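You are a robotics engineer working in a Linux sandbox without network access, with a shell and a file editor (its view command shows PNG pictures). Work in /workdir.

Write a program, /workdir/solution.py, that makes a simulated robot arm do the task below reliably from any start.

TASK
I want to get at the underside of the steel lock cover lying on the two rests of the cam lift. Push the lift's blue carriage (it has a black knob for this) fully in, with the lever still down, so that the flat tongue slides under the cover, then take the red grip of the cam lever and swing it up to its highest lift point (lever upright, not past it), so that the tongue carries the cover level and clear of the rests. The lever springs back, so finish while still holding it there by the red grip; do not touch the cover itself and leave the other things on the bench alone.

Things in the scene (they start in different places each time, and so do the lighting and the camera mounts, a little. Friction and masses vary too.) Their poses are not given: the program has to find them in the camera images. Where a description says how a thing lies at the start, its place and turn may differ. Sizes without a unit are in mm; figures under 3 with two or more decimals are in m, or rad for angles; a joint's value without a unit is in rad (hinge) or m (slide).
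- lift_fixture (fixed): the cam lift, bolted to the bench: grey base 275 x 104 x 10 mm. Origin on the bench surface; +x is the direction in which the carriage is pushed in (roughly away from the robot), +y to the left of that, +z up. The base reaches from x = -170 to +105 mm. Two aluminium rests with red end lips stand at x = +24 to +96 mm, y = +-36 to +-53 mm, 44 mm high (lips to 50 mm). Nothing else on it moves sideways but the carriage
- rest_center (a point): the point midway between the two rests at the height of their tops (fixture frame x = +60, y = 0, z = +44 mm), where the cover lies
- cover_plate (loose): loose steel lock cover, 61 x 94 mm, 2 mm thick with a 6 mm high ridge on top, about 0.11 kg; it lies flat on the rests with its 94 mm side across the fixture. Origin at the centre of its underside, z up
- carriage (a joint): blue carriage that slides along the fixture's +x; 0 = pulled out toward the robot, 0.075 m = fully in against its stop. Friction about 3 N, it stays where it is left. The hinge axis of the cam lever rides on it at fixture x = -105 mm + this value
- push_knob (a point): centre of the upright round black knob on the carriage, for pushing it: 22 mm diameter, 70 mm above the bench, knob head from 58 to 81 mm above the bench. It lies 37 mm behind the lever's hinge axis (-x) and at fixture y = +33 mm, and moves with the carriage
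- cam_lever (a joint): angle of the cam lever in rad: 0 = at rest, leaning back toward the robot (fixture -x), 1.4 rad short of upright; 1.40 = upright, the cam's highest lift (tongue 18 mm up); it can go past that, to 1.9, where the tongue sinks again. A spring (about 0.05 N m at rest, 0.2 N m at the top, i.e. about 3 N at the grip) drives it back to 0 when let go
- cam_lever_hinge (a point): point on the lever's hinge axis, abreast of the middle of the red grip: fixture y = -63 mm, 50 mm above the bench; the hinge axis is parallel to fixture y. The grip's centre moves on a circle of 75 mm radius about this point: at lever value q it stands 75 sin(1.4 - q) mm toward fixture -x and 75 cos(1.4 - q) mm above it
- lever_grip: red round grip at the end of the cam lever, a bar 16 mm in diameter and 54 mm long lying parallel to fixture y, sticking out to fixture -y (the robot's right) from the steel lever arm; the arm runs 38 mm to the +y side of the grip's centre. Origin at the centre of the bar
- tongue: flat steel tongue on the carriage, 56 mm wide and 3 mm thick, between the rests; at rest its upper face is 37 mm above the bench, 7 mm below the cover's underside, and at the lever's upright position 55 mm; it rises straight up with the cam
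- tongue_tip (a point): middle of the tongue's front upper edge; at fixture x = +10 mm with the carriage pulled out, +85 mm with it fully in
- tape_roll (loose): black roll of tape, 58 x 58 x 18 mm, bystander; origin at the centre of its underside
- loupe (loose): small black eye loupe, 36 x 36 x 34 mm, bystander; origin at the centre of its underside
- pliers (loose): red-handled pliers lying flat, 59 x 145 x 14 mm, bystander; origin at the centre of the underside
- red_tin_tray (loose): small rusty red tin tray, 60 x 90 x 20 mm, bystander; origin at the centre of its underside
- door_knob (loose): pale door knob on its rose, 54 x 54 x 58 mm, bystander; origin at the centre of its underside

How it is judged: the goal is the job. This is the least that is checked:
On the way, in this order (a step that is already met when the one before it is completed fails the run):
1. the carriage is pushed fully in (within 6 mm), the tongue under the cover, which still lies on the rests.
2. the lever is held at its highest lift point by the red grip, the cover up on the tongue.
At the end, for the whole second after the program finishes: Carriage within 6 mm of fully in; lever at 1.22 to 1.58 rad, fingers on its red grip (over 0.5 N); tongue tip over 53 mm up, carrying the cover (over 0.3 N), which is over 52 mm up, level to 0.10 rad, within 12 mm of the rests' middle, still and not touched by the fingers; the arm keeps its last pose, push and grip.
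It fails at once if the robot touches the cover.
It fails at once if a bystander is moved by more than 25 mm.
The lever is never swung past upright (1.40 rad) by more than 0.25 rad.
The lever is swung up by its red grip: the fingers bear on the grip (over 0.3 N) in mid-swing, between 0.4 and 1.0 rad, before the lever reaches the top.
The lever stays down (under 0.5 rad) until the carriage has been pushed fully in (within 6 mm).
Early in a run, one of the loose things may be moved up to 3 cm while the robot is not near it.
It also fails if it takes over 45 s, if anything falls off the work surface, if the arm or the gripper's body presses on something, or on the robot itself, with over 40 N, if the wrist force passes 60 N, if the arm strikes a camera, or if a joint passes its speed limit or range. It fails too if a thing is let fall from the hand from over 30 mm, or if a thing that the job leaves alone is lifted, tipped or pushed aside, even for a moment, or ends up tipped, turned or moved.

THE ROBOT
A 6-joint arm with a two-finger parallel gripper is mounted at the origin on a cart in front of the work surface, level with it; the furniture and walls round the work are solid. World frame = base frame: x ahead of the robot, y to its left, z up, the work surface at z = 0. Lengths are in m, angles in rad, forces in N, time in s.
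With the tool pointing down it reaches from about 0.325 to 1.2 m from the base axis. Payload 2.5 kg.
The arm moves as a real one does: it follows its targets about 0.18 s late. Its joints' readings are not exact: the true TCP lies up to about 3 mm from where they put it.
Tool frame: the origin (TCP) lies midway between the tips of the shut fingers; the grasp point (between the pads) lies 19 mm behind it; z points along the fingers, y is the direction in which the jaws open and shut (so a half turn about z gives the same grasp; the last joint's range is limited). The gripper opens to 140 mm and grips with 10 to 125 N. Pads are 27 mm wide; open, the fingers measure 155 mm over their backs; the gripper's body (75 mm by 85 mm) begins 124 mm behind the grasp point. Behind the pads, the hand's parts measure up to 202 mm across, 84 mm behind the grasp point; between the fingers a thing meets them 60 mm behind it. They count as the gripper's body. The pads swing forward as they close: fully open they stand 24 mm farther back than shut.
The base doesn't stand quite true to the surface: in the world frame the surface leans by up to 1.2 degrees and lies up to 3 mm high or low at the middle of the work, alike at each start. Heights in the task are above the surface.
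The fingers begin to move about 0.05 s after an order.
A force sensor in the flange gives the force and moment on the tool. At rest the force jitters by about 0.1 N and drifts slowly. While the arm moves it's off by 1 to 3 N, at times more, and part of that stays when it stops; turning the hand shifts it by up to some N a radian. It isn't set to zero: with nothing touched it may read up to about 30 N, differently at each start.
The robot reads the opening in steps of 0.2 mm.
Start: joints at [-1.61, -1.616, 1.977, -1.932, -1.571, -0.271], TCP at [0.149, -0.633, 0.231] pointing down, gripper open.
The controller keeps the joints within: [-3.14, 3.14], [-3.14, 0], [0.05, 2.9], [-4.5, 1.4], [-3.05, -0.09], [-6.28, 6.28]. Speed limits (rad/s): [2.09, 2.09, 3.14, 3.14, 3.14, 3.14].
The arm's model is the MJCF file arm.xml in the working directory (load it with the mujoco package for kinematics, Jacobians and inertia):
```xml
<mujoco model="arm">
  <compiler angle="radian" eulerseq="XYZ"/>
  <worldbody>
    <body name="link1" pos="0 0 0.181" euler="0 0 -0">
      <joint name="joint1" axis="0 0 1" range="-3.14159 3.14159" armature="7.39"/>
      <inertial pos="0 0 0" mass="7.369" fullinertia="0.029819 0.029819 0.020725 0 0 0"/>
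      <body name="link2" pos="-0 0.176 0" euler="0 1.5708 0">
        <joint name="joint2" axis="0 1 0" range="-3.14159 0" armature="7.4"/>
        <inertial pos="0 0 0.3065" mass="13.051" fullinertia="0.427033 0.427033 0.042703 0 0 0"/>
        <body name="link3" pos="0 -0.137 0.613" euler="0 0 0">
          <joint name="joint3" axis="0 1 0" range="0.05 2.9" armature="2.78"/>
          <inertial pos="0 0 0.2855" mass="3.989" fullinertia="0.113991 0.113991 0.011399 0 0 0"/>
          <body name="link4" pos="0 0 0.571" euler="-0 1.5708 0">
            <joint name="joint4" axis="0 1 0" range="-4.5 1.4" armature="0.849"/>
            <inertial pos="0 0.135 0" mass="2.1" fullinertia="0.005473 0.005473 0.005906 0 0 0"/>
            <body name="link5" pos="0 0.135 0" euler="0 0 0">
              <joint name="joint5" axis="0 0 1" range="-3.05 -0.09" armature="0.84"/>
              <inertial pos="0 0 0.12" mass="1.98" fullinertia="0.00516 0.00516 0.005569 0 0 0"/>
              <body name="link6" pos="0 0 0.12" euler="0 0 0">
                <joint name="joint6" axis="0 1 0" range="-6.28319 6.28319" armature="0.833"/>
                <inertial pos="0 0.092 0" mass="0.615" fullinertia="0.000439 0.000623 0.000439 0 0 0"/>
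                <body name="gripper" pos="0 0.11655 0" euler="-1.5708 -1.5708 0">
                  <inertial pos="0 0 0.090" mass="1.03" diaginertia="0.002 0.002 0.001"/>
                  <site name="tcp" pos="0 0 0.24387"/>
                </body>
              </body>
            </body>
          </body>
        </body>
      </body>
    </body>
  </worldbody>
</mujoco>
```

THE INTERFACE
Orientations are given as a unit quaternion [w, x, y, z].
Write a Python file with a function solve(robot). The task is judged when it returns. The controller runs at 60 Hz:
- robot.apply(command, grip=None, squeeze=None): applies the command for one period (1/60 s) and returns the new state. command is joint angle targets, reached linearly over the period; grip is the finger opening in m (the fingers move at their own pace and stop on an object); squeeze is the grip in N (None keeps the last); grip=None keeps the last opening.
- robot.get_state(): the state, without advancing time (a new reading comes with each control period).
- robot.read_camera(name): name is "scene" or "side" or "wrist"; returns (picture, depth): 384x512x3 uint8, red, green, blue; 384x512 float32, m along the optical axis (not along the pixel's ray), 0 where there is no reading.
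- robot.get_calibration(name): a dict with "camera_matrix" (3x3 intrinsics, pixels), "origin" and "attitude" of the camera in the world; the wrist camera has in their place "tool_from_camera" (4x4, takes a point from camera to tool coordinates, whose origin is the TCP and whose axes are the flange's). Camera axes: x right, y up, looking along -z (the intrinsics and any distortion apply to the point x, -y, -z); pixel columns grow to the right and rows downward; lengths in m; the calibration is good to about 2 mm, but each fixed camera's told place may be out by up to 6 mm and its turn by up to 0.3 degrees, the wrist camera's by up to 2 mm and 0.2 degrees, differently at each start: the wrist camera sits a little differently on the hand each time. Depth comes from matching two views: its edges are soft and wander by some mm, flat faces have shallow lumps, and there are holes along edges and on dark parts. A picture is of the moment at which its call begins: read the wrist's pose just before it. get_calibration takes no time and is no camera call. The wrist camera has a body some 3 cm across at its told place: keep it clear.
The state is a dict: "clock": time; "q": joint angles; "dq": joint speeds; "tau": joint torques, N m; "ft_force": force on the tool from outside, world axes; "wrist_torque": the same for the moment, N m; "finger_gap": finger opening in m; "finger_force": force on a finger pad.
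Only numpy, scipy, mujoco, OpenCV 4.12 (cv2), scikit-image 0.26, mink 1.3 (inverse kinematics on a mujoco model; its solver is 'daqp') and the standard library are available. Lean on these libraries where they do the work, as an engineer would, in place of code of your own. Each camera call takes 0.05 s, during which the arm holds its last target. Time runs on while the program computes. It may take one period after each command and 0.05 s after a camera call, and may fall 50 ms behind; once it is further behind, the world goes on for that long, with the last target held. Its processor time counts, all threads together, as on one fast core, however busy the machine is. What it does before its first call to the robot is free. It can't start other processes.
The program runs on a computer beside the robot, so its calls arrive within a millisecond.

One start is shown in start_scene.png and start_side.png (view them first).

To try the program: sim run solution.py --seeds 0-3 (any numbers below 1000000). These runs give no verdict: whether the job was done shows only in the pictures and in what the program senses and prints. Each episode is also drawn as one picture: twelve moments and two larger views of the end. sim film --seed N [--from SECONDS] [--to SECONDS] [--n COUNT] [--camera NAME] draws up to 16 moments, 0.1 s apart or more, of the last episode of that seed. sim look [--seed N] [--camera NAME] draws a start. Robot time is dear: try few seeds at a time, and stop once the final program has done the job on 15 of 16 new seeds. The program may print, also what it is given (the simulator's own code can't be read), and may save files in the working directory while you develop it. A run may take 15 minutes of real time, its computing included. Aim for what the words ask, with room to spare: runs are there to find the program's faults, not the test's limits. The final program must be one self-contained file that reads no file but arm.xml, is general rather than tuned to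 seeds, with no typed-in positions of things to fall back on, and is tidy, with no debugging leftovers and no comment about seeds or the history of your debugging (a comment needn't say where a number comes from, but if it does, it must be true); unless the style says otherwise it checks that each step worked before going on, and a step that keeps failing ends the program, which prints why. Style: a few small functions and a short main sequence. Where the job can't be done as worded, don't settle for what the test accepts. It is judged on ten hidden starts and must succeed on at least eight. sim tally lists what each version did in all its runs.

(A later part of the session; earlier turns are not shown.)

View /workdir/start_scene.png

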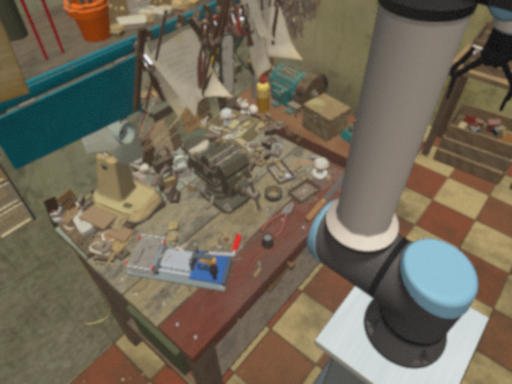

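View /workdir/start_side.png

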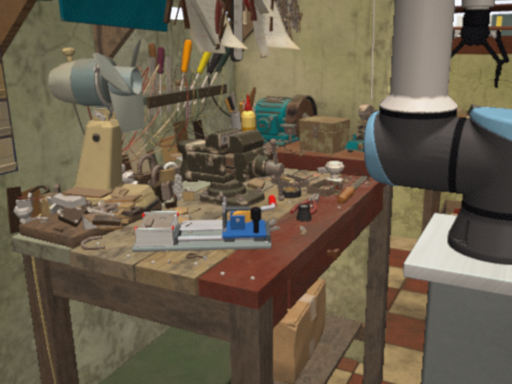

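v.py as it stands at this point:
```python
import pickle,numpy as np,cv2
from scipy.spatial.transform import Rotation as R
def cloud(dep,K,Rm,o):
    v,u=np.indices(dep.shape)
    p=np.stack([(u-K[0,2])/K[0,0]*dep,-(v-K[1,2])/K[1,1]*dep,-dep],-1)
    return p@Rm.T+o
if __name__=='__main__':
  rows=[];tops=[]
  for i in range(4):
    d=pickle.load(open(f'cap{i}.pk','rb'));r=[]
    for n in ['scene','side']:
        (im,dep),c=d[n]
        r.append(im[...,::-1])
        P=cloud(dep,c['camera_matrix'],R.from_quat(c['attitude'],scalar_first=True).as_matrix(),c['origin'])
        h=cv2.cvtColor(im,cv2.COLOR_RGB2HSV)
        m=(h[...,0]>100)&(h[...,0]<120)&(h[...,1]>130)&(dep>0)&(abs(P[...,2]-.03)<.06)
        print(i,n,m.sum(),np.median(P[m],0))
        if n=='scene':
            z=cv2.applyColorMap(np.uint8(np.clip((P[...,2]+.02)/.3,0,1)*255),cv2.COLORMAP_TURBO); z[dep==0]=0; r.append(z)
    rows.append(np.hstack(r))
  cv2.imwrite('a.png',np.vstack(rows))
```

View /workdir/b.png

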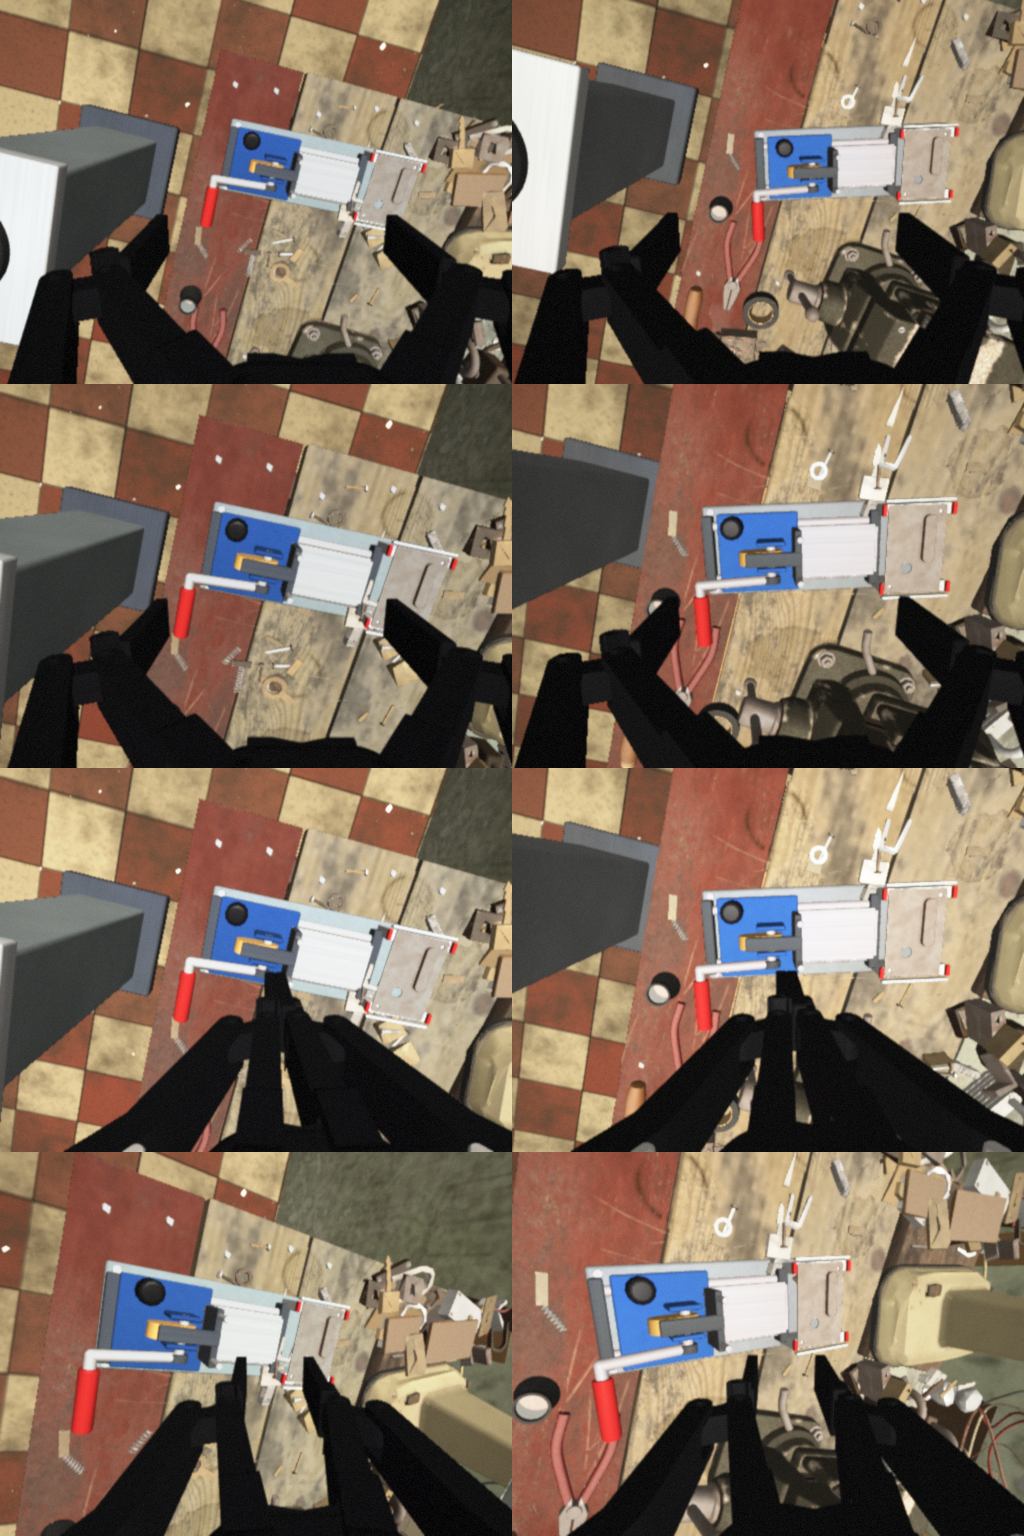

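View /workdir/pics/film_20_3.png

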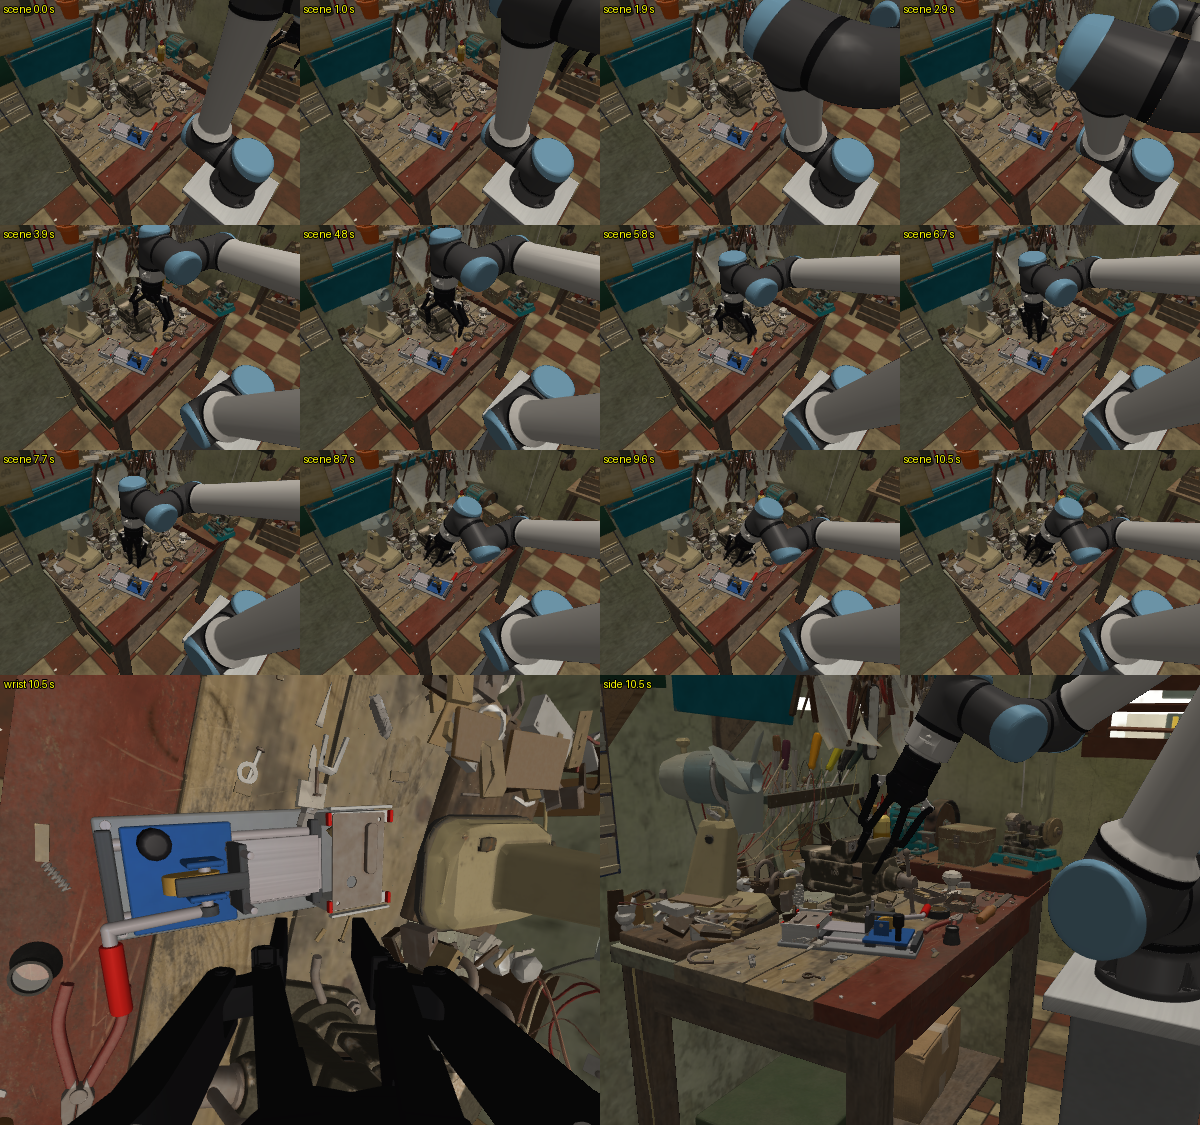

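```bash
cd /workdir; cat > an.py <<'E'
from v import *
tiles=[]
for i in range(2):
  for k,((p,Rm),(im,dep),c) in enumerate(pickle.load(open(f'w{i}.pk','rb'))):
    T=c['tool_from_camera'];K=c['camera_matrix'];Rc=Rm@T[:3,:3];o=p+Rm@T[:3,3]
    P=cloud(dep,K,Rc,o);h=cv2.cvtColor(im,cv2.COLOR_RGB2HSV)
    r=((h[...,0]<8)|(h[...,0]>172))&(h[...,1]>150)&(h[...,2]>120)
    n,lab,st,ce=cv2.connectedComponentsWithStats(np.uint8(r))
    print('--',i,k,list(c))
    for j in range(1,n):
      m=(lab==j)&(dep>0)
      if m.sum()>5 and np.median(P[m,2])>.02: print(st[j,4],ce[j].round(1),(np.median(P[m],0)*1e3).round(1),np.median(h[m],0))
    m=(abs(P[...,2])<.012)&(dep>0);Q=P[m]
    for _ in range(5):
      A=np.c_[Q[:,:2]-[.5,.2],np.ones(len(Q))];w=np.linalg.lstsq(A,Q[:,2])[0];e=A@w-Q[:,2];Q=Q[abs(e)<2*e.std()]
    print('plane',w.round(4),e.std())
    if k==2:
      z=cv2.applyColorMap(np.uint8(np.clip((P[...,2]+.01)/.1,0,1)*255),cv2.COLORMAP_TURBO); z[dep==0]=0
      tiles.append(np.hstack([cv2.resize(x[100:280,140:470],None,fx=3,fy=3,interpolation=0) for x in (im[...,::-1],z)]))
cv2.imwrite('a.png',np.vstack(tiles))
E
python an.py
```

View /workdir/a.png

```text
-- 0 0 ['camera_matrix', 'tool_from_camera']
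17 [371.8 157.1] [571.1 288.6  43.7] [  1. 191. 219.]
26 [423.5 168. ] [647.3 289.8  36.6] [  1.  194.  201.5]
502 [208.8 206.8] [378.7 174.6  69.5] [  1. 200. 227.]
16 [354.5 215.9] [574.7 204.7  43.5] [  1.  192.5 221.5]
plane [-0.0211 -0.0035 -0.0017] 0.001008152285399656
-- 0 1 ['camera_matrix', 'tool_from_camera']
29 [389.2 166. ] [571.1 288.6  45.2] [  1. 197. 226.]
39 [453.7 179.9] [645.3 292.2  40.5] [  1.  198.  226.5]
760 [183.7 228.5] [378.9 176.4  70.2] [  1. 201. 227.]
26 [366.8 238.8] [574.7 205.1  44.3] [  1. 197. 226.]
plane [-0.0212 -0.004  -0.0019] 0.0009697337841234043
-- 0 2 ['camera_matrix', 'tool_from_camera']
30 [389.1 165.9] [570.9 288.7  45.3] [  1. 193. 235.]
41 [453.6 179.7] [647.3 291.1  37.8] [  1. 192. 234.]
766 [183.8 228.8] [379.2 175.8  70.1] [  1. 196. 240.]
26 [366.7 238.8] [574.8 205.2  44.3] [  1.  193.  236.5]
35 [428.  250.8] [650.  206.8  38.8] [  1.  195.5 235. ]
plane [-0.0203 -0.0051 -0.0018] 0.0009586297854265516
-- 0 3 ['camera_matrix', 'tool_from_camera']
25 [298.1 153.9] [570.9 288.6  43.9] [  1. 197. 230.]
30 [346.6 163.1] [648.4 291.2  36.6] [  1.  192.  223.5]
1430 [ 84.7 249.3] [377.6 175.7  69.5] [  1. 200. 230.]
28 [283.2 226.6] [575.6 205.   42.8] [  1.  196.5 228.5]
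19 [332.  227.7] [615.5 219.4  75.3] [  1.  191.5 224.5]
plane [-0.0223 -0.0039 -0.0028] 0.0009292658936279567
-- 1 0 ['camera_matrix', 'tool_from_camera']
31 [444.6 131.5] [653.5 202.4  40.8] [  1.  188.5 228.5]
24 [389.2 133.4] [583.9 182.1  40.9] [  1.  187.5 220.5]
29 [438.6 193.6] [678.1 122.8  38.9] [  1. 183. 212.]
25 [386.  195.7] [607.6 102.5  43.6] [  1.  192.5 232. ]
493 [245.6 221.4] [429.8  25.5  68.2] [  1. 197. 228.]
plane [-0.0241 -0.0024 -0.0018] 0.0010209069885073758
-- 1 1 ['camera_matrix', 'tool_from_camera']
52 [442.6 123.4] [654.  203.   41.3] [  1.  190.  229.5]
41 [372.4 125.7] [583.7 182.6  43.5] [  1. 186. 237.]
46 [435.  201.8] [679.5 121.7  39.2] [  1.  191.5 230. ]
42 [369.1 204.8] [608.1 101.7  44.4] [  1. 190. 232.]
780 [190.5 237.3] [430.6  25.8  69.5] [  1. 198. 232.]
plane [-0.0259 -0.0026 -0.0014] 0.000975787915676496
-- 1 2 ['camera_matrix', 'tool_from_camera']
51 [442.4 123.4] [653.9 202.7  39.5] [  1.  185.  242.5]
39 [372.3 125.6] [583.7 183.   43.4] [  1. 179. 247.]
44 [435.  201.7] [677.6 121.1  41.5] [  1. 186. 240.]
45 [369.  204.7] [608.2 101.8  43.7] [  1.  182.  238.5]
780 [190.6 237.3] [430.5  26.3  69.5] [  1. 191. 244.]
plane [-0.0261 -0.0015 -0.0014] 0.0009459625740504459
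-- 1 3 ['camera_matrix', 'tool_from_camera']
38 [336.5 113. ] [653.7 204.1  39.6] [  1. 191. 222.]
41 [282.5 116.1] [583.6 181.8  44. ] [  1. 189. 240.]
35 [334.4 184.1] [681.1 122.2  35.9] [  1.  190.  228.5]
32 [283.  193.4] [607.  101.3  42.4] [  1.  189.  240.5]
1357 [ 94.9 258.2] [429.1  27.2  69.2] [  1. 195. 241.]
plane [-0.0264 -0.0005 -0.002 ] 0.0009962465939047287
```

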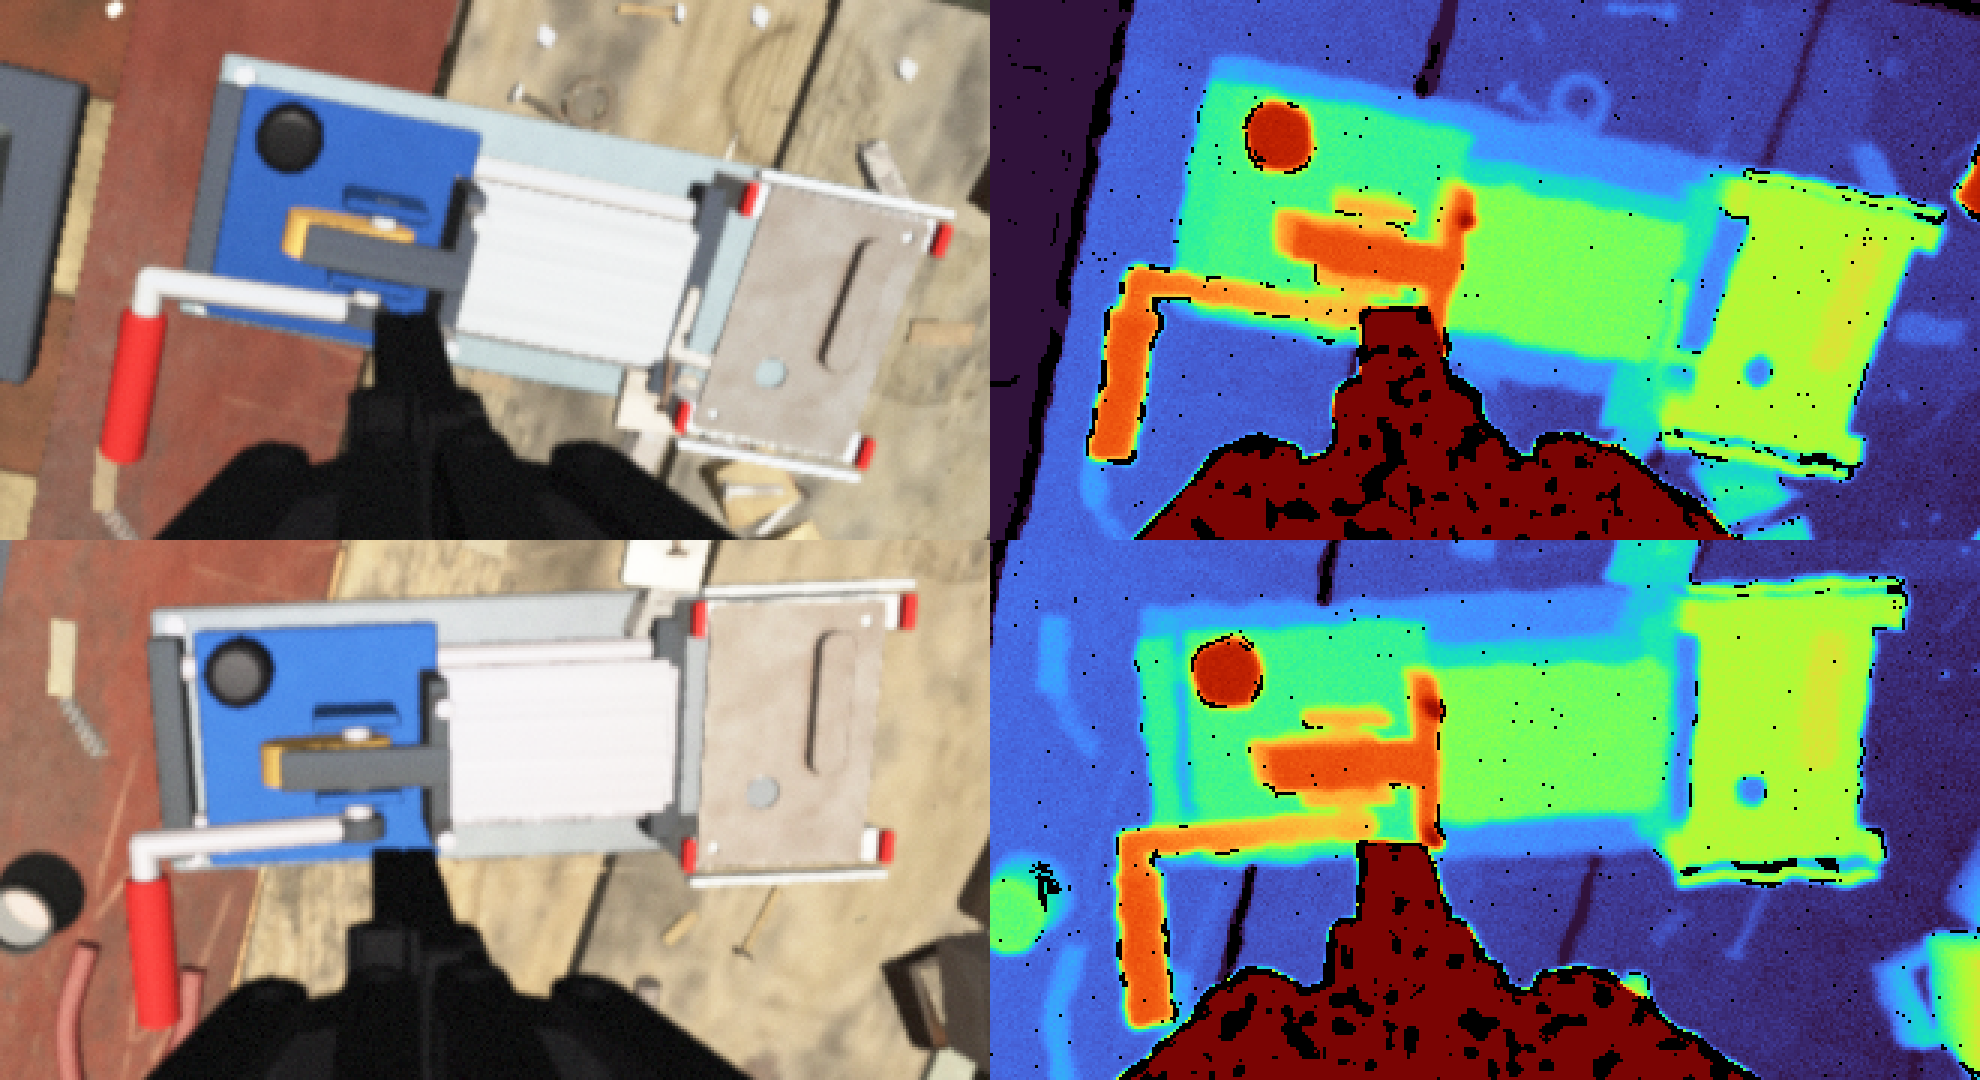

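```bash
cd /workdir; cat > solution.py <<'E'
"""Push the cam lift's carriage in, then swing its lever upright and hold it there.

Lengths are in m. "Lift coordinates" are those of the fixture frame: x along the push,
y to the left, z up from the bench.
"""
from dataclasses import dataclass

import cv2
import mink
import mujoco
import numpy as np
from scipy.optimize import least_squares
from scipy.spatial.transform import Rotation, Slerp
from skimage.measure import label, regionprops

RATE = 60

# The lift, in lift coordinates; the carriage's parts are given with it pulled out.
STROKE = 0.075
KNOB = np.array([-0.142, 0.033, 0.081])  # middle of its top
KNOB_RADIUS = 0.011
HINGE = np.array([-0.105, -0.063, 0.050])
LEVER_LENGTH = 0.075
UPRIGHT = 1.40
LIPS = np.array([[x, y, 0.049] for x in (0.024, 0.096) for y in (-0.042, 0.042)])
REST_CENTRE = np.array([0.060, 0.0, 0.044])
COVER_THICKNESS = 0.002
GRIP_BEARING = -2.02  # of the grip from the blue paint, as the fixed cameras see them

# The hand leans back toward the robot, to keep the wrist from under the bench's shelf.
PUSH_LEAN = 0.15
LEVER_LEAN = 0.45
LOOK_FROM = np.array([-0.110, -0.075, 0.210])
TRANSIT_RADIUS, TRANSIT_HEIGHT = 0.46, 0.27
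FINGER_THICKNESS = 0.0075
PUSH_HEIGHT = 0.065
GRIP_OPENING = 0.038
GRIP_DEPTH = 0.017  # of the bar's axis behind the fingertips
SQUEEZE = 15.0
HOLD_ANGLE = UPRIGHT - 0.03
STOP_FORCE = 7.0  # rise over the sliding force that marks the carriage's stop
BUMP_FORCE = 25.0
TRIES = 3

AHEAD, UP = np.array([1.0, 0, 0]), np.array([0, 0, 1.0])


class StepFailed(Exception):
    pass


@dataclass
class Frame:
    origin: np.ndarray
    axes: np.ndarray

    def to_world(self, points):
        return points @ self.axes.T + self.origin

    def to_local(self, points):
        return (points - self.origin) @ self.axes


# ---------------------------------------------------------------- motion

class Arm:
    def __init__(self, robot):
        self.robot = robot
        self.model = mujoco.MjModel.from_xml_path("arm.xml")
        self.config = mink.Configuration(self.model)
        self.task = mink.FrameTask("tcp", "site", position_cost=1.0, orientation_cost=0.3)
        self.limits = [mink.ConfigurationLimit(self.model)]
        self.target = np.array(robot.get_state()["q"])

    def fk(self, q):
        self.config.update(q)
        pose = self.config.get_transform_frame_to_world("tcp", "site")
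        return Frame(pose.translation().copy(), pose.rotation().as_matrix())

    def ik(self, pose, seed):
        self.config.update(seed)
        self.task.set_target(mink.SE3.from_rotation_and_translation(
            mink.SO3.from_matrix(pose.axes), pose.origin))
        for _ in range(100):
            step = mink.solve_ik(self.config, [self.task], 1.0, "daqp", 1e-8, limits=self.limits)
            self.config.integrate_inplace(step, 0.2 / max(0.2, np.abs(step).max()))
            if np.linalg.norm(self.task.compute_error(self.config)) < 2e-5:
                return self.config.q.copy()
        raise StepFailed(f"the arm cannot reach {pose.origin.round(3)}")

    def pose(self):
        return self.fk(self.robot.get_state()["q"])

    def send(self, q):
        self.target = q
        return self.robot.apply(q)

    def send_pose(self, pose):
        return self.send(self.ik(pose, self.target))

    def hold(self, seconds):
        """Stand still; return the force on the tool at the end of that time."""
        forces = [self.send(self.target)["ft_force"] for _ in range(round(seconds * RATE))]
        return np.mean(forces[-5:], axis=0)

    def fingers(self, opening):
        self.robot.apply(self.target, grip=opening, squeeze=SQUEEZE)

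    def halt(self):
        """Drop the lead that the target has over the arm."""
        here = np.array(self.robot.get_state()["q"])
        for q in np.linspace(self.target, here, 5)[1:]:
            self.send(q)

    def follow(self, path, seconds):
        """Ease along path(0..1), which gives joint angles; stop on a bump."""
        unloaded = self.robot.get_state()["ft_force"]
        for t in np.linspace(0, 1, round(seconds * RATE) + 1)[1:]:
            state = self.send(path(t ** 3 * (10 - 15 * t + 6 * t * t)))
            if np.linalg.norm(state["ft_force"] - unloaded) > BUMP_FORCE:
                self.halt()
                raise StepFailed(f"the hand met something at {self.pose().origin.round(3)}")

    def move_joints(self, goal, seconds):
        start = self.target
        self.follow(lambda s: start + s * (goal - start), seconds)

    def move_line(self, goal, seconds):
        start = self.fk(self.target)
        turn = Slerp([0, 1], Rotation.from_matrix([start.axes, goal.axes]))

        def path(s):
            position = start.origin + s * (goal.origin - start.origin)
            return self.ik(Frame(position, turn(min(s, 1.0)).as_matrix()), self.target)
        self.follow(path, seconds)


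def hand_pose(lift, point, lean, back=0.0):
    """Fingertips `back` short of a lift point, jaws along the slide, camera on the left."""
    down = np.array([[0, 1, 0], [1, 0, 0], [0, 0, -1.0]])
    axes = lift.axes @ Rotation.from_euler("y", -lean).as_matrix() @ down
    return Frame(lift.to_world(point) - back * axes[:, 2], axes)


def grip_centre(carriage, angle):
    short = UPRIGHT - angle
    return HINGE + carriage * AHEAD + LEVER_LENGTH * np.array([-np.sin(short), 0, np.cos(short)])


# ---------------------------------------------------------------- vision

class View:
    """One picture as colour masks, with a world ray and a world point for each pixel."""

    def __init__(self, arm, name):
        calibration = arm.robot.get_calibration(name)
        if name == "wrist":
            tool, mount = arm.pose(), calibration["tool_from_camera"]
            self.eye, axes = tool.to_world(mount[:3, 3]), tool.axes @ mount[:3, :3]
        else:
            self.eye = calibration["origin"]
            axes = Rotation.from_quat(calibration["attitude"], scalar_first=True).as_matrix()
        picture, depth = arm.robot.read_camera(name)
        rows, cols = np.indices(depth.shape)
        pixels = np.dstack([cols, rows, np.ones(depth.shape)])
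        self.rays = (pixels @ np.linalg.inv(calibration["camera_matrix"]).T * [1, -1, -1]) @ axes.T
        self.points = self.eye + self.rays * np.where(depth > 0, depth, np.nan)[..., None]
        hue, saturation, value = cv2.split(cv2.cvtColor(picture, cv2.COLOR_RGB2HSV))
        self.red = ((hue < 8) | (hue > 172)) & (saturation > 155) & (value > 90)
        self.blue = (hue > 100) & (hue < 122) & (saturation > 120) & (value > 50)

    def sight(self, blob, frame, height):
        """Where the line of sight to a blob's middle comes down to a height in a frame."""
        eye, ray = frame.to_local(self.eye), self.rays[blob].mean(axis=0) @ frame.axes
        return eye + ray * (height - eye[2]) / ray[2]


def blobs(mask, least):
    """Index pairs of a mask's connected parts of at least so many pixels, largest first."""
    parts = sorted(regionprops(label(mask)), key=lambda part: -part.area)
    return [tuple(part.coords.T) for part in parts if part.area >= least]


def largest_blob(mask, least, what):
    found = blobs(mask, least)
    if not found:
        raise StepFailed(f"{what} is not to be seen")
    return found[0]


def inside(points, low, high):
    return np.all((points > low) & (points < high), axis=-1)


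def fit_plane(points):
    """Robust (a, b, c) of z = a x + b y + c."""
    if len(points) < 100:
        raise StepFailed("too few depth readings on a flat face")
    x, y, z = points[::max(1, len(points) // 1500)].T
    return least_squares(lambda p: p[0] * x + p[1] * y + p[2] - z, [0, 0, np.median(z)],
                         loss="cauchy", f_scale=0.001).x


def spot_lift(arm, camera):
    """A rough frame of the lift, from the carriage and the grip in a fixed camera."""
    view = View(arm, camera)
    low = inside(view.points, [0.2, -1, -0.01], [1.2, 1, 0.09])
    blue = np.median(view.points[largest_blob(view.blue & low, 60, "the carriage")], axis=0)
    near = (np.linalg.norm(view.points - blue, axis=-1) < 0.15) & (view.points[..., 2] > 0.035)
    grip = np.median(view.points[largest_blob(view.red & near, 12, "the red grip")], axis=0)
    yaw = np.arctan2(*(grip - blue)[1::-1]) - GRIP_BEARING
    axes = Rotation.from_euler("z", yaw).as_matrix()
    return Frame((grip - axes @ grip_centre(0, 0)) * [1, 1, 0], axes)


def level_with_bench(view, lift):
    """The frame, laid on the bench surface seen round the lift."""
    points = lift.to_local(view.points)
    bench = (inside(points, [-0.25, -0.2, -0.015], [0.15, 0.2, 0.015])
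             & ~inside(points, [-0.19, -0.07, -1], [0.125, 0.07, 1]))
    a, b, c = fit_plane(points[bench])
    tilt = Rotation.from_rotvec([b, -a, 0]).as_matrix()
    return Frame(lift.to_world(c * UP), lift.axes @ tilt)


def survey(view, guess):
    """The lift's frame and the carriage's travel, from the four red lips and the knob."""
    lift = level_with_bench(view, guess)
    points = lift.to_local(view.points)
    tall = inside(points, [-0.18, 0.0, 0.074], [-0.03, 0.07, 0.090])
    knob = view.sight(largest_blob(tall, 60, "the knob"), lift, KNOB[2] - 0.001)
    reds = [view.sight(blob, lift, LIPS[0, 2]) for blob in blobs(view.red, 8)
            if np.any(inside(points[blob], [-0.02, -0.1, 0.025], [0.14, 0.1, 0.06]))]
    distance = np.linalg.norm(LIPS[:, None] - np.reshape(reds, (-1, 3)), axis=-1)
    matched = distance.min(axis=1, initial=np.inf) < 0.035
    if matched.sum() < 3:
        raise StepFailed("the rests' red lips are not to be seen")
    seen = np.vstack([np.array(reds)[distance.argmin(axis=1)[matched]], knob])

    def misfit(p):
        model = np.vstack([LIPS[matched], KNOB + p[3] * AHEAD])
        return (Rotation.from_euler("z", p[2]).apply(model)[:, :2] + p[:2] - seen[:, :2]).ravel()
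    fit = least_squares(misfit, np.zeros(4))
    if np.abs(fit.fun).max() > 0.005:
        raise StepFailed("the lips and the knob do not fit the lift's shape")
    x, y, yaw, carriage = fit.x
    turn = Rotation.from_euler("z", yaw).as_matrix()
    return Frame(lift.to_world(np.array([x, y, 0])), lift.axes @ turn), carriage


def find_grip(view, lift, carriage):
    """The centre of the resting grip, in lift coordinates."""
    expected = grip_centre(carriage, 0)
    reach = np.array([0.025, 0.040, 0.020])
    near = inside(lift.to_local(view.points), expected - reach, expected + reach)
    solid = cv2.dilate(near.astype(np.uint8), np.ones((5, 5))) > 0
    return view.sight(largest_blob(view.red & solid, 200, "the lowered grip"), lift, expected[2])


def measure_cover(view, lift):
    """The height of the cover's underside, and its tilt."""
    points = lift.to_local(view.points) - REST_CENTRE
    a, b, c = fit_plane(points[inside(points, [-0.024, -0.036, -0.004], [0.024, 0.036, 0.03])])
    return REST_CENTRE[2] + c - COVER_THICKNESS, np.hypot(a, b)


# ---------------------------------------------------------------- steps

def retry(step):
    for tries_left in reversed(range(TRIES)):
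        try:
            return step()
        except StepFailed as failure:
            if not tries_left:
                raise
            print(f"trying again: {failure}")


def swing_to_bench(arm, lift):
    """Draw the hand in, then turn the base, so as to pass in front of the shelf."""
    look = hand_pose(lift, LOOK_FROM, 0.0)
    bearing = np.arctan2(look.origin[1], look.origin[0])
    position = [TRANSIT_RADIUS * np.cos(bearing), TRANSIT_RADIUS * np.sin(bearing), TRANSIT_HEIGHT]
    seed = np.r_[bearing, arm.target[1:5], -np.pi / 2]
    goal = arm.ik(Frame(np.array(position), look.axes), seed)
    arm.move_joints(np.r_[arm.target[0], goal[1:]], 1.7)
    arm.move_joints(goal, 2.2)


def inspect(arm, lift):
    """Look down on the lift; return its frame, the carriage's travel and the view."""
    arm.move_line(hand_pose(lift, LOOK_FROM, PUSH_LEAN), 1.0)

    def look():
        arm.hold(0.5)
        view = View(arm, "wrist")
        return *survey(view, lift), view
    return retry(look)


def push_carriage(arm, lift, carriage):
    """Push the knob with the shut fingers until the stop is felt, then lift the hand away."""
    def behind_knob(travel, rise=0.0):
        x = KNOB[0] + travel - KNOB_RADIUS - FINGER_THICKNESS
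        return hand_pose(lift, np.array([x, KNOB[1], PUSH_HEIGHT + rise]), PUSH_LEAN)

    creep_from, creep_to, creep_speed = STROKE - 0.007, STROKE + 0.010, 0.006
    start = min(carriage, creep_from) - 0.013
    arm.move_line(behind_knob(start, 0.045), 1.2)
    arm.move_line(behind_knob(start), 0.9)
    arm.move_line(behind_knob(creep_from), 2.0)
    sliding = arm.hold(0.25)
    for travel in np.arange(creep_from, creep_to, creep_speed / RATE):
        force = arm.send_pose(behind_knob(travel))["ft_force"]
        if (sliding - force) @ lift.axes[:, 0] > STOP_FORCE:
            break
    arm.move_line(behind_knob(travel - 0.010), 0.4)
    arm.move_line(behind_knob(travel - 0.010, 0.070), 0.8)


def seat_carriage(arm, lift, carriage):
    """Push until the camera shows the carriage fully in; return what it then sees."""
    for _ in range(TRIES):
        push_carriage(arm, lift, carriage)
        lift, carriage, view = inspect(arm, lift)
        if carriage > STROKE - 0.003:
            return lift, carriage, view
    raise StepFailed(f"the carriage stays {(STROKE - carriage) * 1000:.0f} mm short of its stop")


def check_cover_on_rests(view, lift):
    height, tilt = measure_cover(view, lift)
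    if abs(height - REST_CENTRE[2]) > 0.005 or tilt > 0.1:
        raise StepFailed("the cover is not lying on the rests")


def take_grip(arm, lift, grip):
    """Close the fingers on the red grip, or let go, back off and fail."""
    above = hand_pose(lift, grip, LEVER_LEAN, back=0.035)
    arm.fingers(GRIP_OPENING)
    arm.move_line(above, 1.4)
    arm.move_line(hand_pose(lift, grip, LEVER_LEAN, back=-GRIP_DEPTH), 1.1)
    arm.hold(0.3)
    arm.fingers(0.0)
    arm.hold(0.8)
    if not holds_grip(arm):
        arm.fingers(GRIP_OPENING)
        arm.hold(0.4)
        arm.move_line(above, 0.8)
        raise StepFailed("the fingers did not close on the red grip")


def holds_grip(arm):
    state = arm.robot.get_state()
    return 0.011 < state["finger_gap"] < 0.021 and state["finger_force"] > 2.0


def swing_lever(arm, lift, grip):
    """Carry the grip along its arc; the round bar turns between the pads."""
    offset = grip - grip_centre(STROKE, 0)

    def path(s):
        centre = grip_centre(STROKE, s * HOLD_ANGLE) + offset
        return arm.ik(hand_pose(lift, centre, LEVER_LEAN, back=-GRIP_DEPTH), arm.target)
    arm.follow(path, 4.0)


def check_lifted(arm, lift):
    arm.hold(0.5)
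    view = View(arm, "wrist")
    lift, carriage = survey(view, lift)
    height, tilt = measure_cover(view, lift)
    seen = (f"carriage at {carriage * 1000:.1f} mm, cover {height * 1000:.1f} mm up, "
            f"tilted {tilt:.3f} rad")
    if not holds_grip(arm):
        raise StepFailed(f"the red grip has slipped from the fingers ({seen})")
    if carriage < STROKE - 0.005 or height < 0.052 or tilt > 0.1:
        raise StepFailed(f"the cover is not properly lifted ({seen})")
    print(f"holding the lever upright: {seen}")


def solve(robot):
    arm = Arm(robot)
    try:
        arm.fingers(0.0)
        lift = retry(lambda: spot_lift(arm, "scene"))
        swing_to_bench(arm, lift)
        lift, carriage, view = inspect(arm, lift)
        lift, carriage, view = seat_carriage(arm, lift, carriage)
        check_cover_on_rests(view, lift)
        grip = find_grip(view, lift, carriage)
        retry(lambda: take_grip(arm, lift, grip))
        swing_lever(arm, lift, grip)
        retry(lambda: check_lifted(arm, lift))
    except StepFailed as failure:
        print(f"stopped: {failure}")
E
cat > off.py <<'E'
import pickle,numpy as np,solution as S,time
class Fake:
    def __init__(s,d,pose=None): s.d=d;s.robot=s;s.p=pose
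    def get_calibration(s,n): return s.d[n][1]
    def read_camera(s,n): return s.d[n][0]
    def pose(s): return S.Frame(*s.p)
yaw=lambda L:round(np.degrees(np.arctan2(L.axes[1,0],L.axes[0,0])),1)
if __name__=='__main__':
  Ls=[]
  for i in range(16):
    d=pickle.load(open(f'cap{i}.pk','rb'));L=S.spot_lift(Fake(d),'scene');Ls.append(L)
    try: L2=S.spot_lift(Fake(d),'side');o=L2.origin.round(3),yaw(L2)
    except S.StepFailed as e:o=e
    print(i,L.origin.round(3),yaw(L),o)
  for i,j in((0,2),(1,0)):
    for pose,im,c in pickle.load(open(f'w{i}.pk','rb')):
      t=time.time();v=S.View(Fake({'wrist':(im,c)},pose),'wrist')
      try:
        L,s=S.survey(v,Ls[j]);print(L.origin.round(4),yaw(L),round(s,4),(S.find_grip(v,L,s)-S.grip_centre(s,0)).round(4),np.round(S.measure_cover(v,L),4),time.time()-t)
      except S.StepFailed as e:print(e)
E
python off.py
```

```text
0 [0.595 0.133 0.   ] 15.0 the red grip is not to be seen
1 [0.576 0.254 0.   ] 0.9 (array([ 0.589,  0.237, -0.   ]), np.float64(-1.4))
2 [ 0.553  0.256 -0.   ] 3.6 (array([ 0.568,  0.23 , -0.   ]), np.float64(-0.3))
3 [ 0.603  0.156 -0.   ] 21.9 (array([0.603, 0.145, 0.   ]), np.float64(19.5))
4 [ 0.564  0.243 -0.   ] 6.1 (array([ 0.577,  0.216, -0.   ]), np.float64(0.0))
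5 [0.589 0.281 0.   ] 8.6 (array([ 0.598,  0.256, -0.   ]), np.float64(2.9))
6 [ 0.605  0.171 -0.   ] 5.1 (array([ 0.622,  0.145, -0.   ]), np.float64(0.8))
7 [0.579 0.21  0.   ] 10.9 (array([0.584, 0.183, 0.   ]), np.float64(3.3))
8 [ 0.577  0.186 -0.   ] 18.3 (array([ 0.589,  0.163, -0.   ]), np.float64(13.8))
9 [0.588 0.229 0.   ] 19.4 (array([0.585, 0.228, 0.   ]), np.float64(19.4))
10 [0.599 0.136 0.   ] 5.9 (array([ 0.588,  0.156, -0.   ]), np.float64(14.2))
11 [ 0.571  0.119 -0.   ] 10.2 (array([0.596, 0.101, 0.   ]), np.float64(5.1))
12 [0.578 0.226 0.   ] 6.6 (array([ 0.592,  0.195, -0.   ]), np.float64(0.2))
13 [ 0.612  0.12  -0.   ] 6.6 (array([ 0.621,  0.087, -0.   ]), np.float64(-2.3))
14 [ 0.59   0.177 -0.   ] 23.3 (array([ 0.606,  0.152, -0.   ]), np.float64(18.6))
15 [ 0.568  0.244 -0.   ] 10.8 (array([ 0.579,  0.226, -0.   ]), np.float64(4.0))
[ 0.5474  0.2457 -0.003 ] 2.3 0.0049 [ 0.0006 -0.0024 -0.    ] [0.0454 0.0459] 0.8704850673675537
[ 0.5477  0.2456 -0.0031] 2.3 0.0052 [ 0.0001 -0.002  -0.    ] [0.0456 0.053 ] 0.46324610710144043
[ 0.5475  0.2457 -0.0029] 2.3 0.005 [ 0.0005 -0.0023 -0.    ] [0.0449 0.0346] 0.338564395904541
[ 0.5472  0.2458 -0.0041] 2.6 0.0038 [ 0.0012 -0.0016 -0.    ] [0.0456 0.0544] 0.15295767784118652
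[ 0.5706  0.1349 -0.0031] 16.6 0.0103 [ 0.0007 -0.0017 -0.    ] [0.0449 0.0406] 0.17533040046691895
[ 0.5711  0.135  -0.003 ] 16.5 0.0108 [-0.0001 -0.0017 -0.    ] [0.045  0.0215] 0.14062166213989258
[ 0.571   0.1352 -0.0031] 16.6 0.0109 [-0.0001 -0.0019 -0.    ] [0.0451 0.0241] 0.14999628067016602
[ 0.5702  0.1349 -0.0038] 16.6 0.0103 [ 0.0007 -0.0014 -0.    ] [0.045  0.0345] 0.12529206275939941
```

```bash
cd /workdir; python - <<'E'
s=open('solution.py').read()
a=s.index("    distance = np.linalg.norm(LIPS"); b=s.index("    def misfit")
s=s[:a]+'''    if len(reds) < 3:
        raise StepFailed("the rests' red lips are not to be seen")
    matched, chosen = linear_sum_assignment(cdist(LIPS, reds, "sqeuclidean"))
    seen = np.vstack([np.array(reds)[chosen], knob])

'''+s[b:]
s=s.replace("import least_squares\n","import least_squares, linear_sum_assignment\nfrom scipy.spatial.distance import cdist\n")
s=s.replace("[-0.02, -0.1, 0.025], [0.14, 0.1, 0.06]","[-0.03, -0.1, 0.03], [0.15, 0.1, 0.06]")
s=s.replace("[-0.18, 0.0, 0.074], [-0.03, 0.07, 0.090]","[-0.19, -0.005, 0.074], [-0.03, 0.08, 0.090]")
open('solution.py','w').write(s)
E
cat > tail.py <<'E'

import pickle, os
_solve=solve
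def solve(robot):
    log=[];pics=[]
    class P:
        def __getattr__(s,n): return getattr(robot,n)
        def apply(s,q,**k):
            st=robot.apply(q,**k); log.append((q,st)); return st
        def read_camera(s,n):
            st=robot.get_state(); r=robot.read_camera(n); pics.append((n,st,r,robot.get_calibration(n))); return r
    marks=[]
    def wrap(n):
        f=globals()[n]
        def g(*a):
            t=robot.get_state()['clock']; r=f(*a); marks.append((n,t,robot.get_state()['clock']))
            if n=='survey': print(f'{t:.1f} survey',r[0].origin.round(4),round(np.degrees(np.arctan2(r[0].axes[1,0],r[0].axes[0,0])),1),round(r[1],4)); marks.append(('L',r[0].origin,r[0].axes))
            if n=='find_grip': print('grip off',(r-grip_centre(STROKE,0)).round(4))
            if n=='measure_cover': print('cover',np.round(r,4))
            return r
        globals()[n]=g
    for n in 'survey find_grip measure_cover push_carriage take_grip swing_lever'.split(): wrap(n)
    _solve(P())
    name='log_%d.pk'%(abs(log[0][1]['ft_force']).sum()*1000); print(name, robot.get_state()['finger_gap'], robot.get_state()['finger_force'])
    pickle.dump((log,pics,marks),open(name,'wb'))
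E
cat solution.py tail.py > dbg.py; sim run dbg.py --seeds 2-3 --film
```

```text
seed 2: ran (21.12 s, 0.05 s of it while the program computed)
  peaks (forces smoothed over 0.04 s; joint_speed as a share of its limit): {'wrist_N': 34.25, 'joint_speed': 0.64}
  printed:
    5.5 survey [ 0.5475  0.2459 -0.0033] 2.4 0.0046
    14.5 survey [ 0.5476  0.2456 -0.0033] 2.5 0.0746
    cover [0.0455 0.0355]
    grip off [ 0.0008 -0.001  -0.    ]
    stopped: the hand met something at [0.463 0.178 0.068]
    log_16711.pk 0.014784 20.83751007914543
seed 3: ran (21.22 s, 0.1 s of it while the program computed)
  peaks (forces smoothed over 0.04 s; joint_speed as a share of its limit): {'wrist_N': 32.34, 'joint_speed': 0.65}
  printed:
    5.6 survey [ 0.5706  0.1348 -0.0032] 16.6 0.0112
    14.7 survey [ 0.5708  0.1351 -0.0034] 16.5 0.0747
    cover [0.0452 0.035 ]
    grip off [ 0.0009 -0.0013 -0.    ]
    stopped: the hand met something at [0.505 0.048 0.067]
    log_5066.pk 0.014784 20.854428559541702
seed 2 drawn, picture: /workdir/pics/film_22_2.png
seed 3 drawn, picture: /workdir/pics/film_22_3.png
2 run
```

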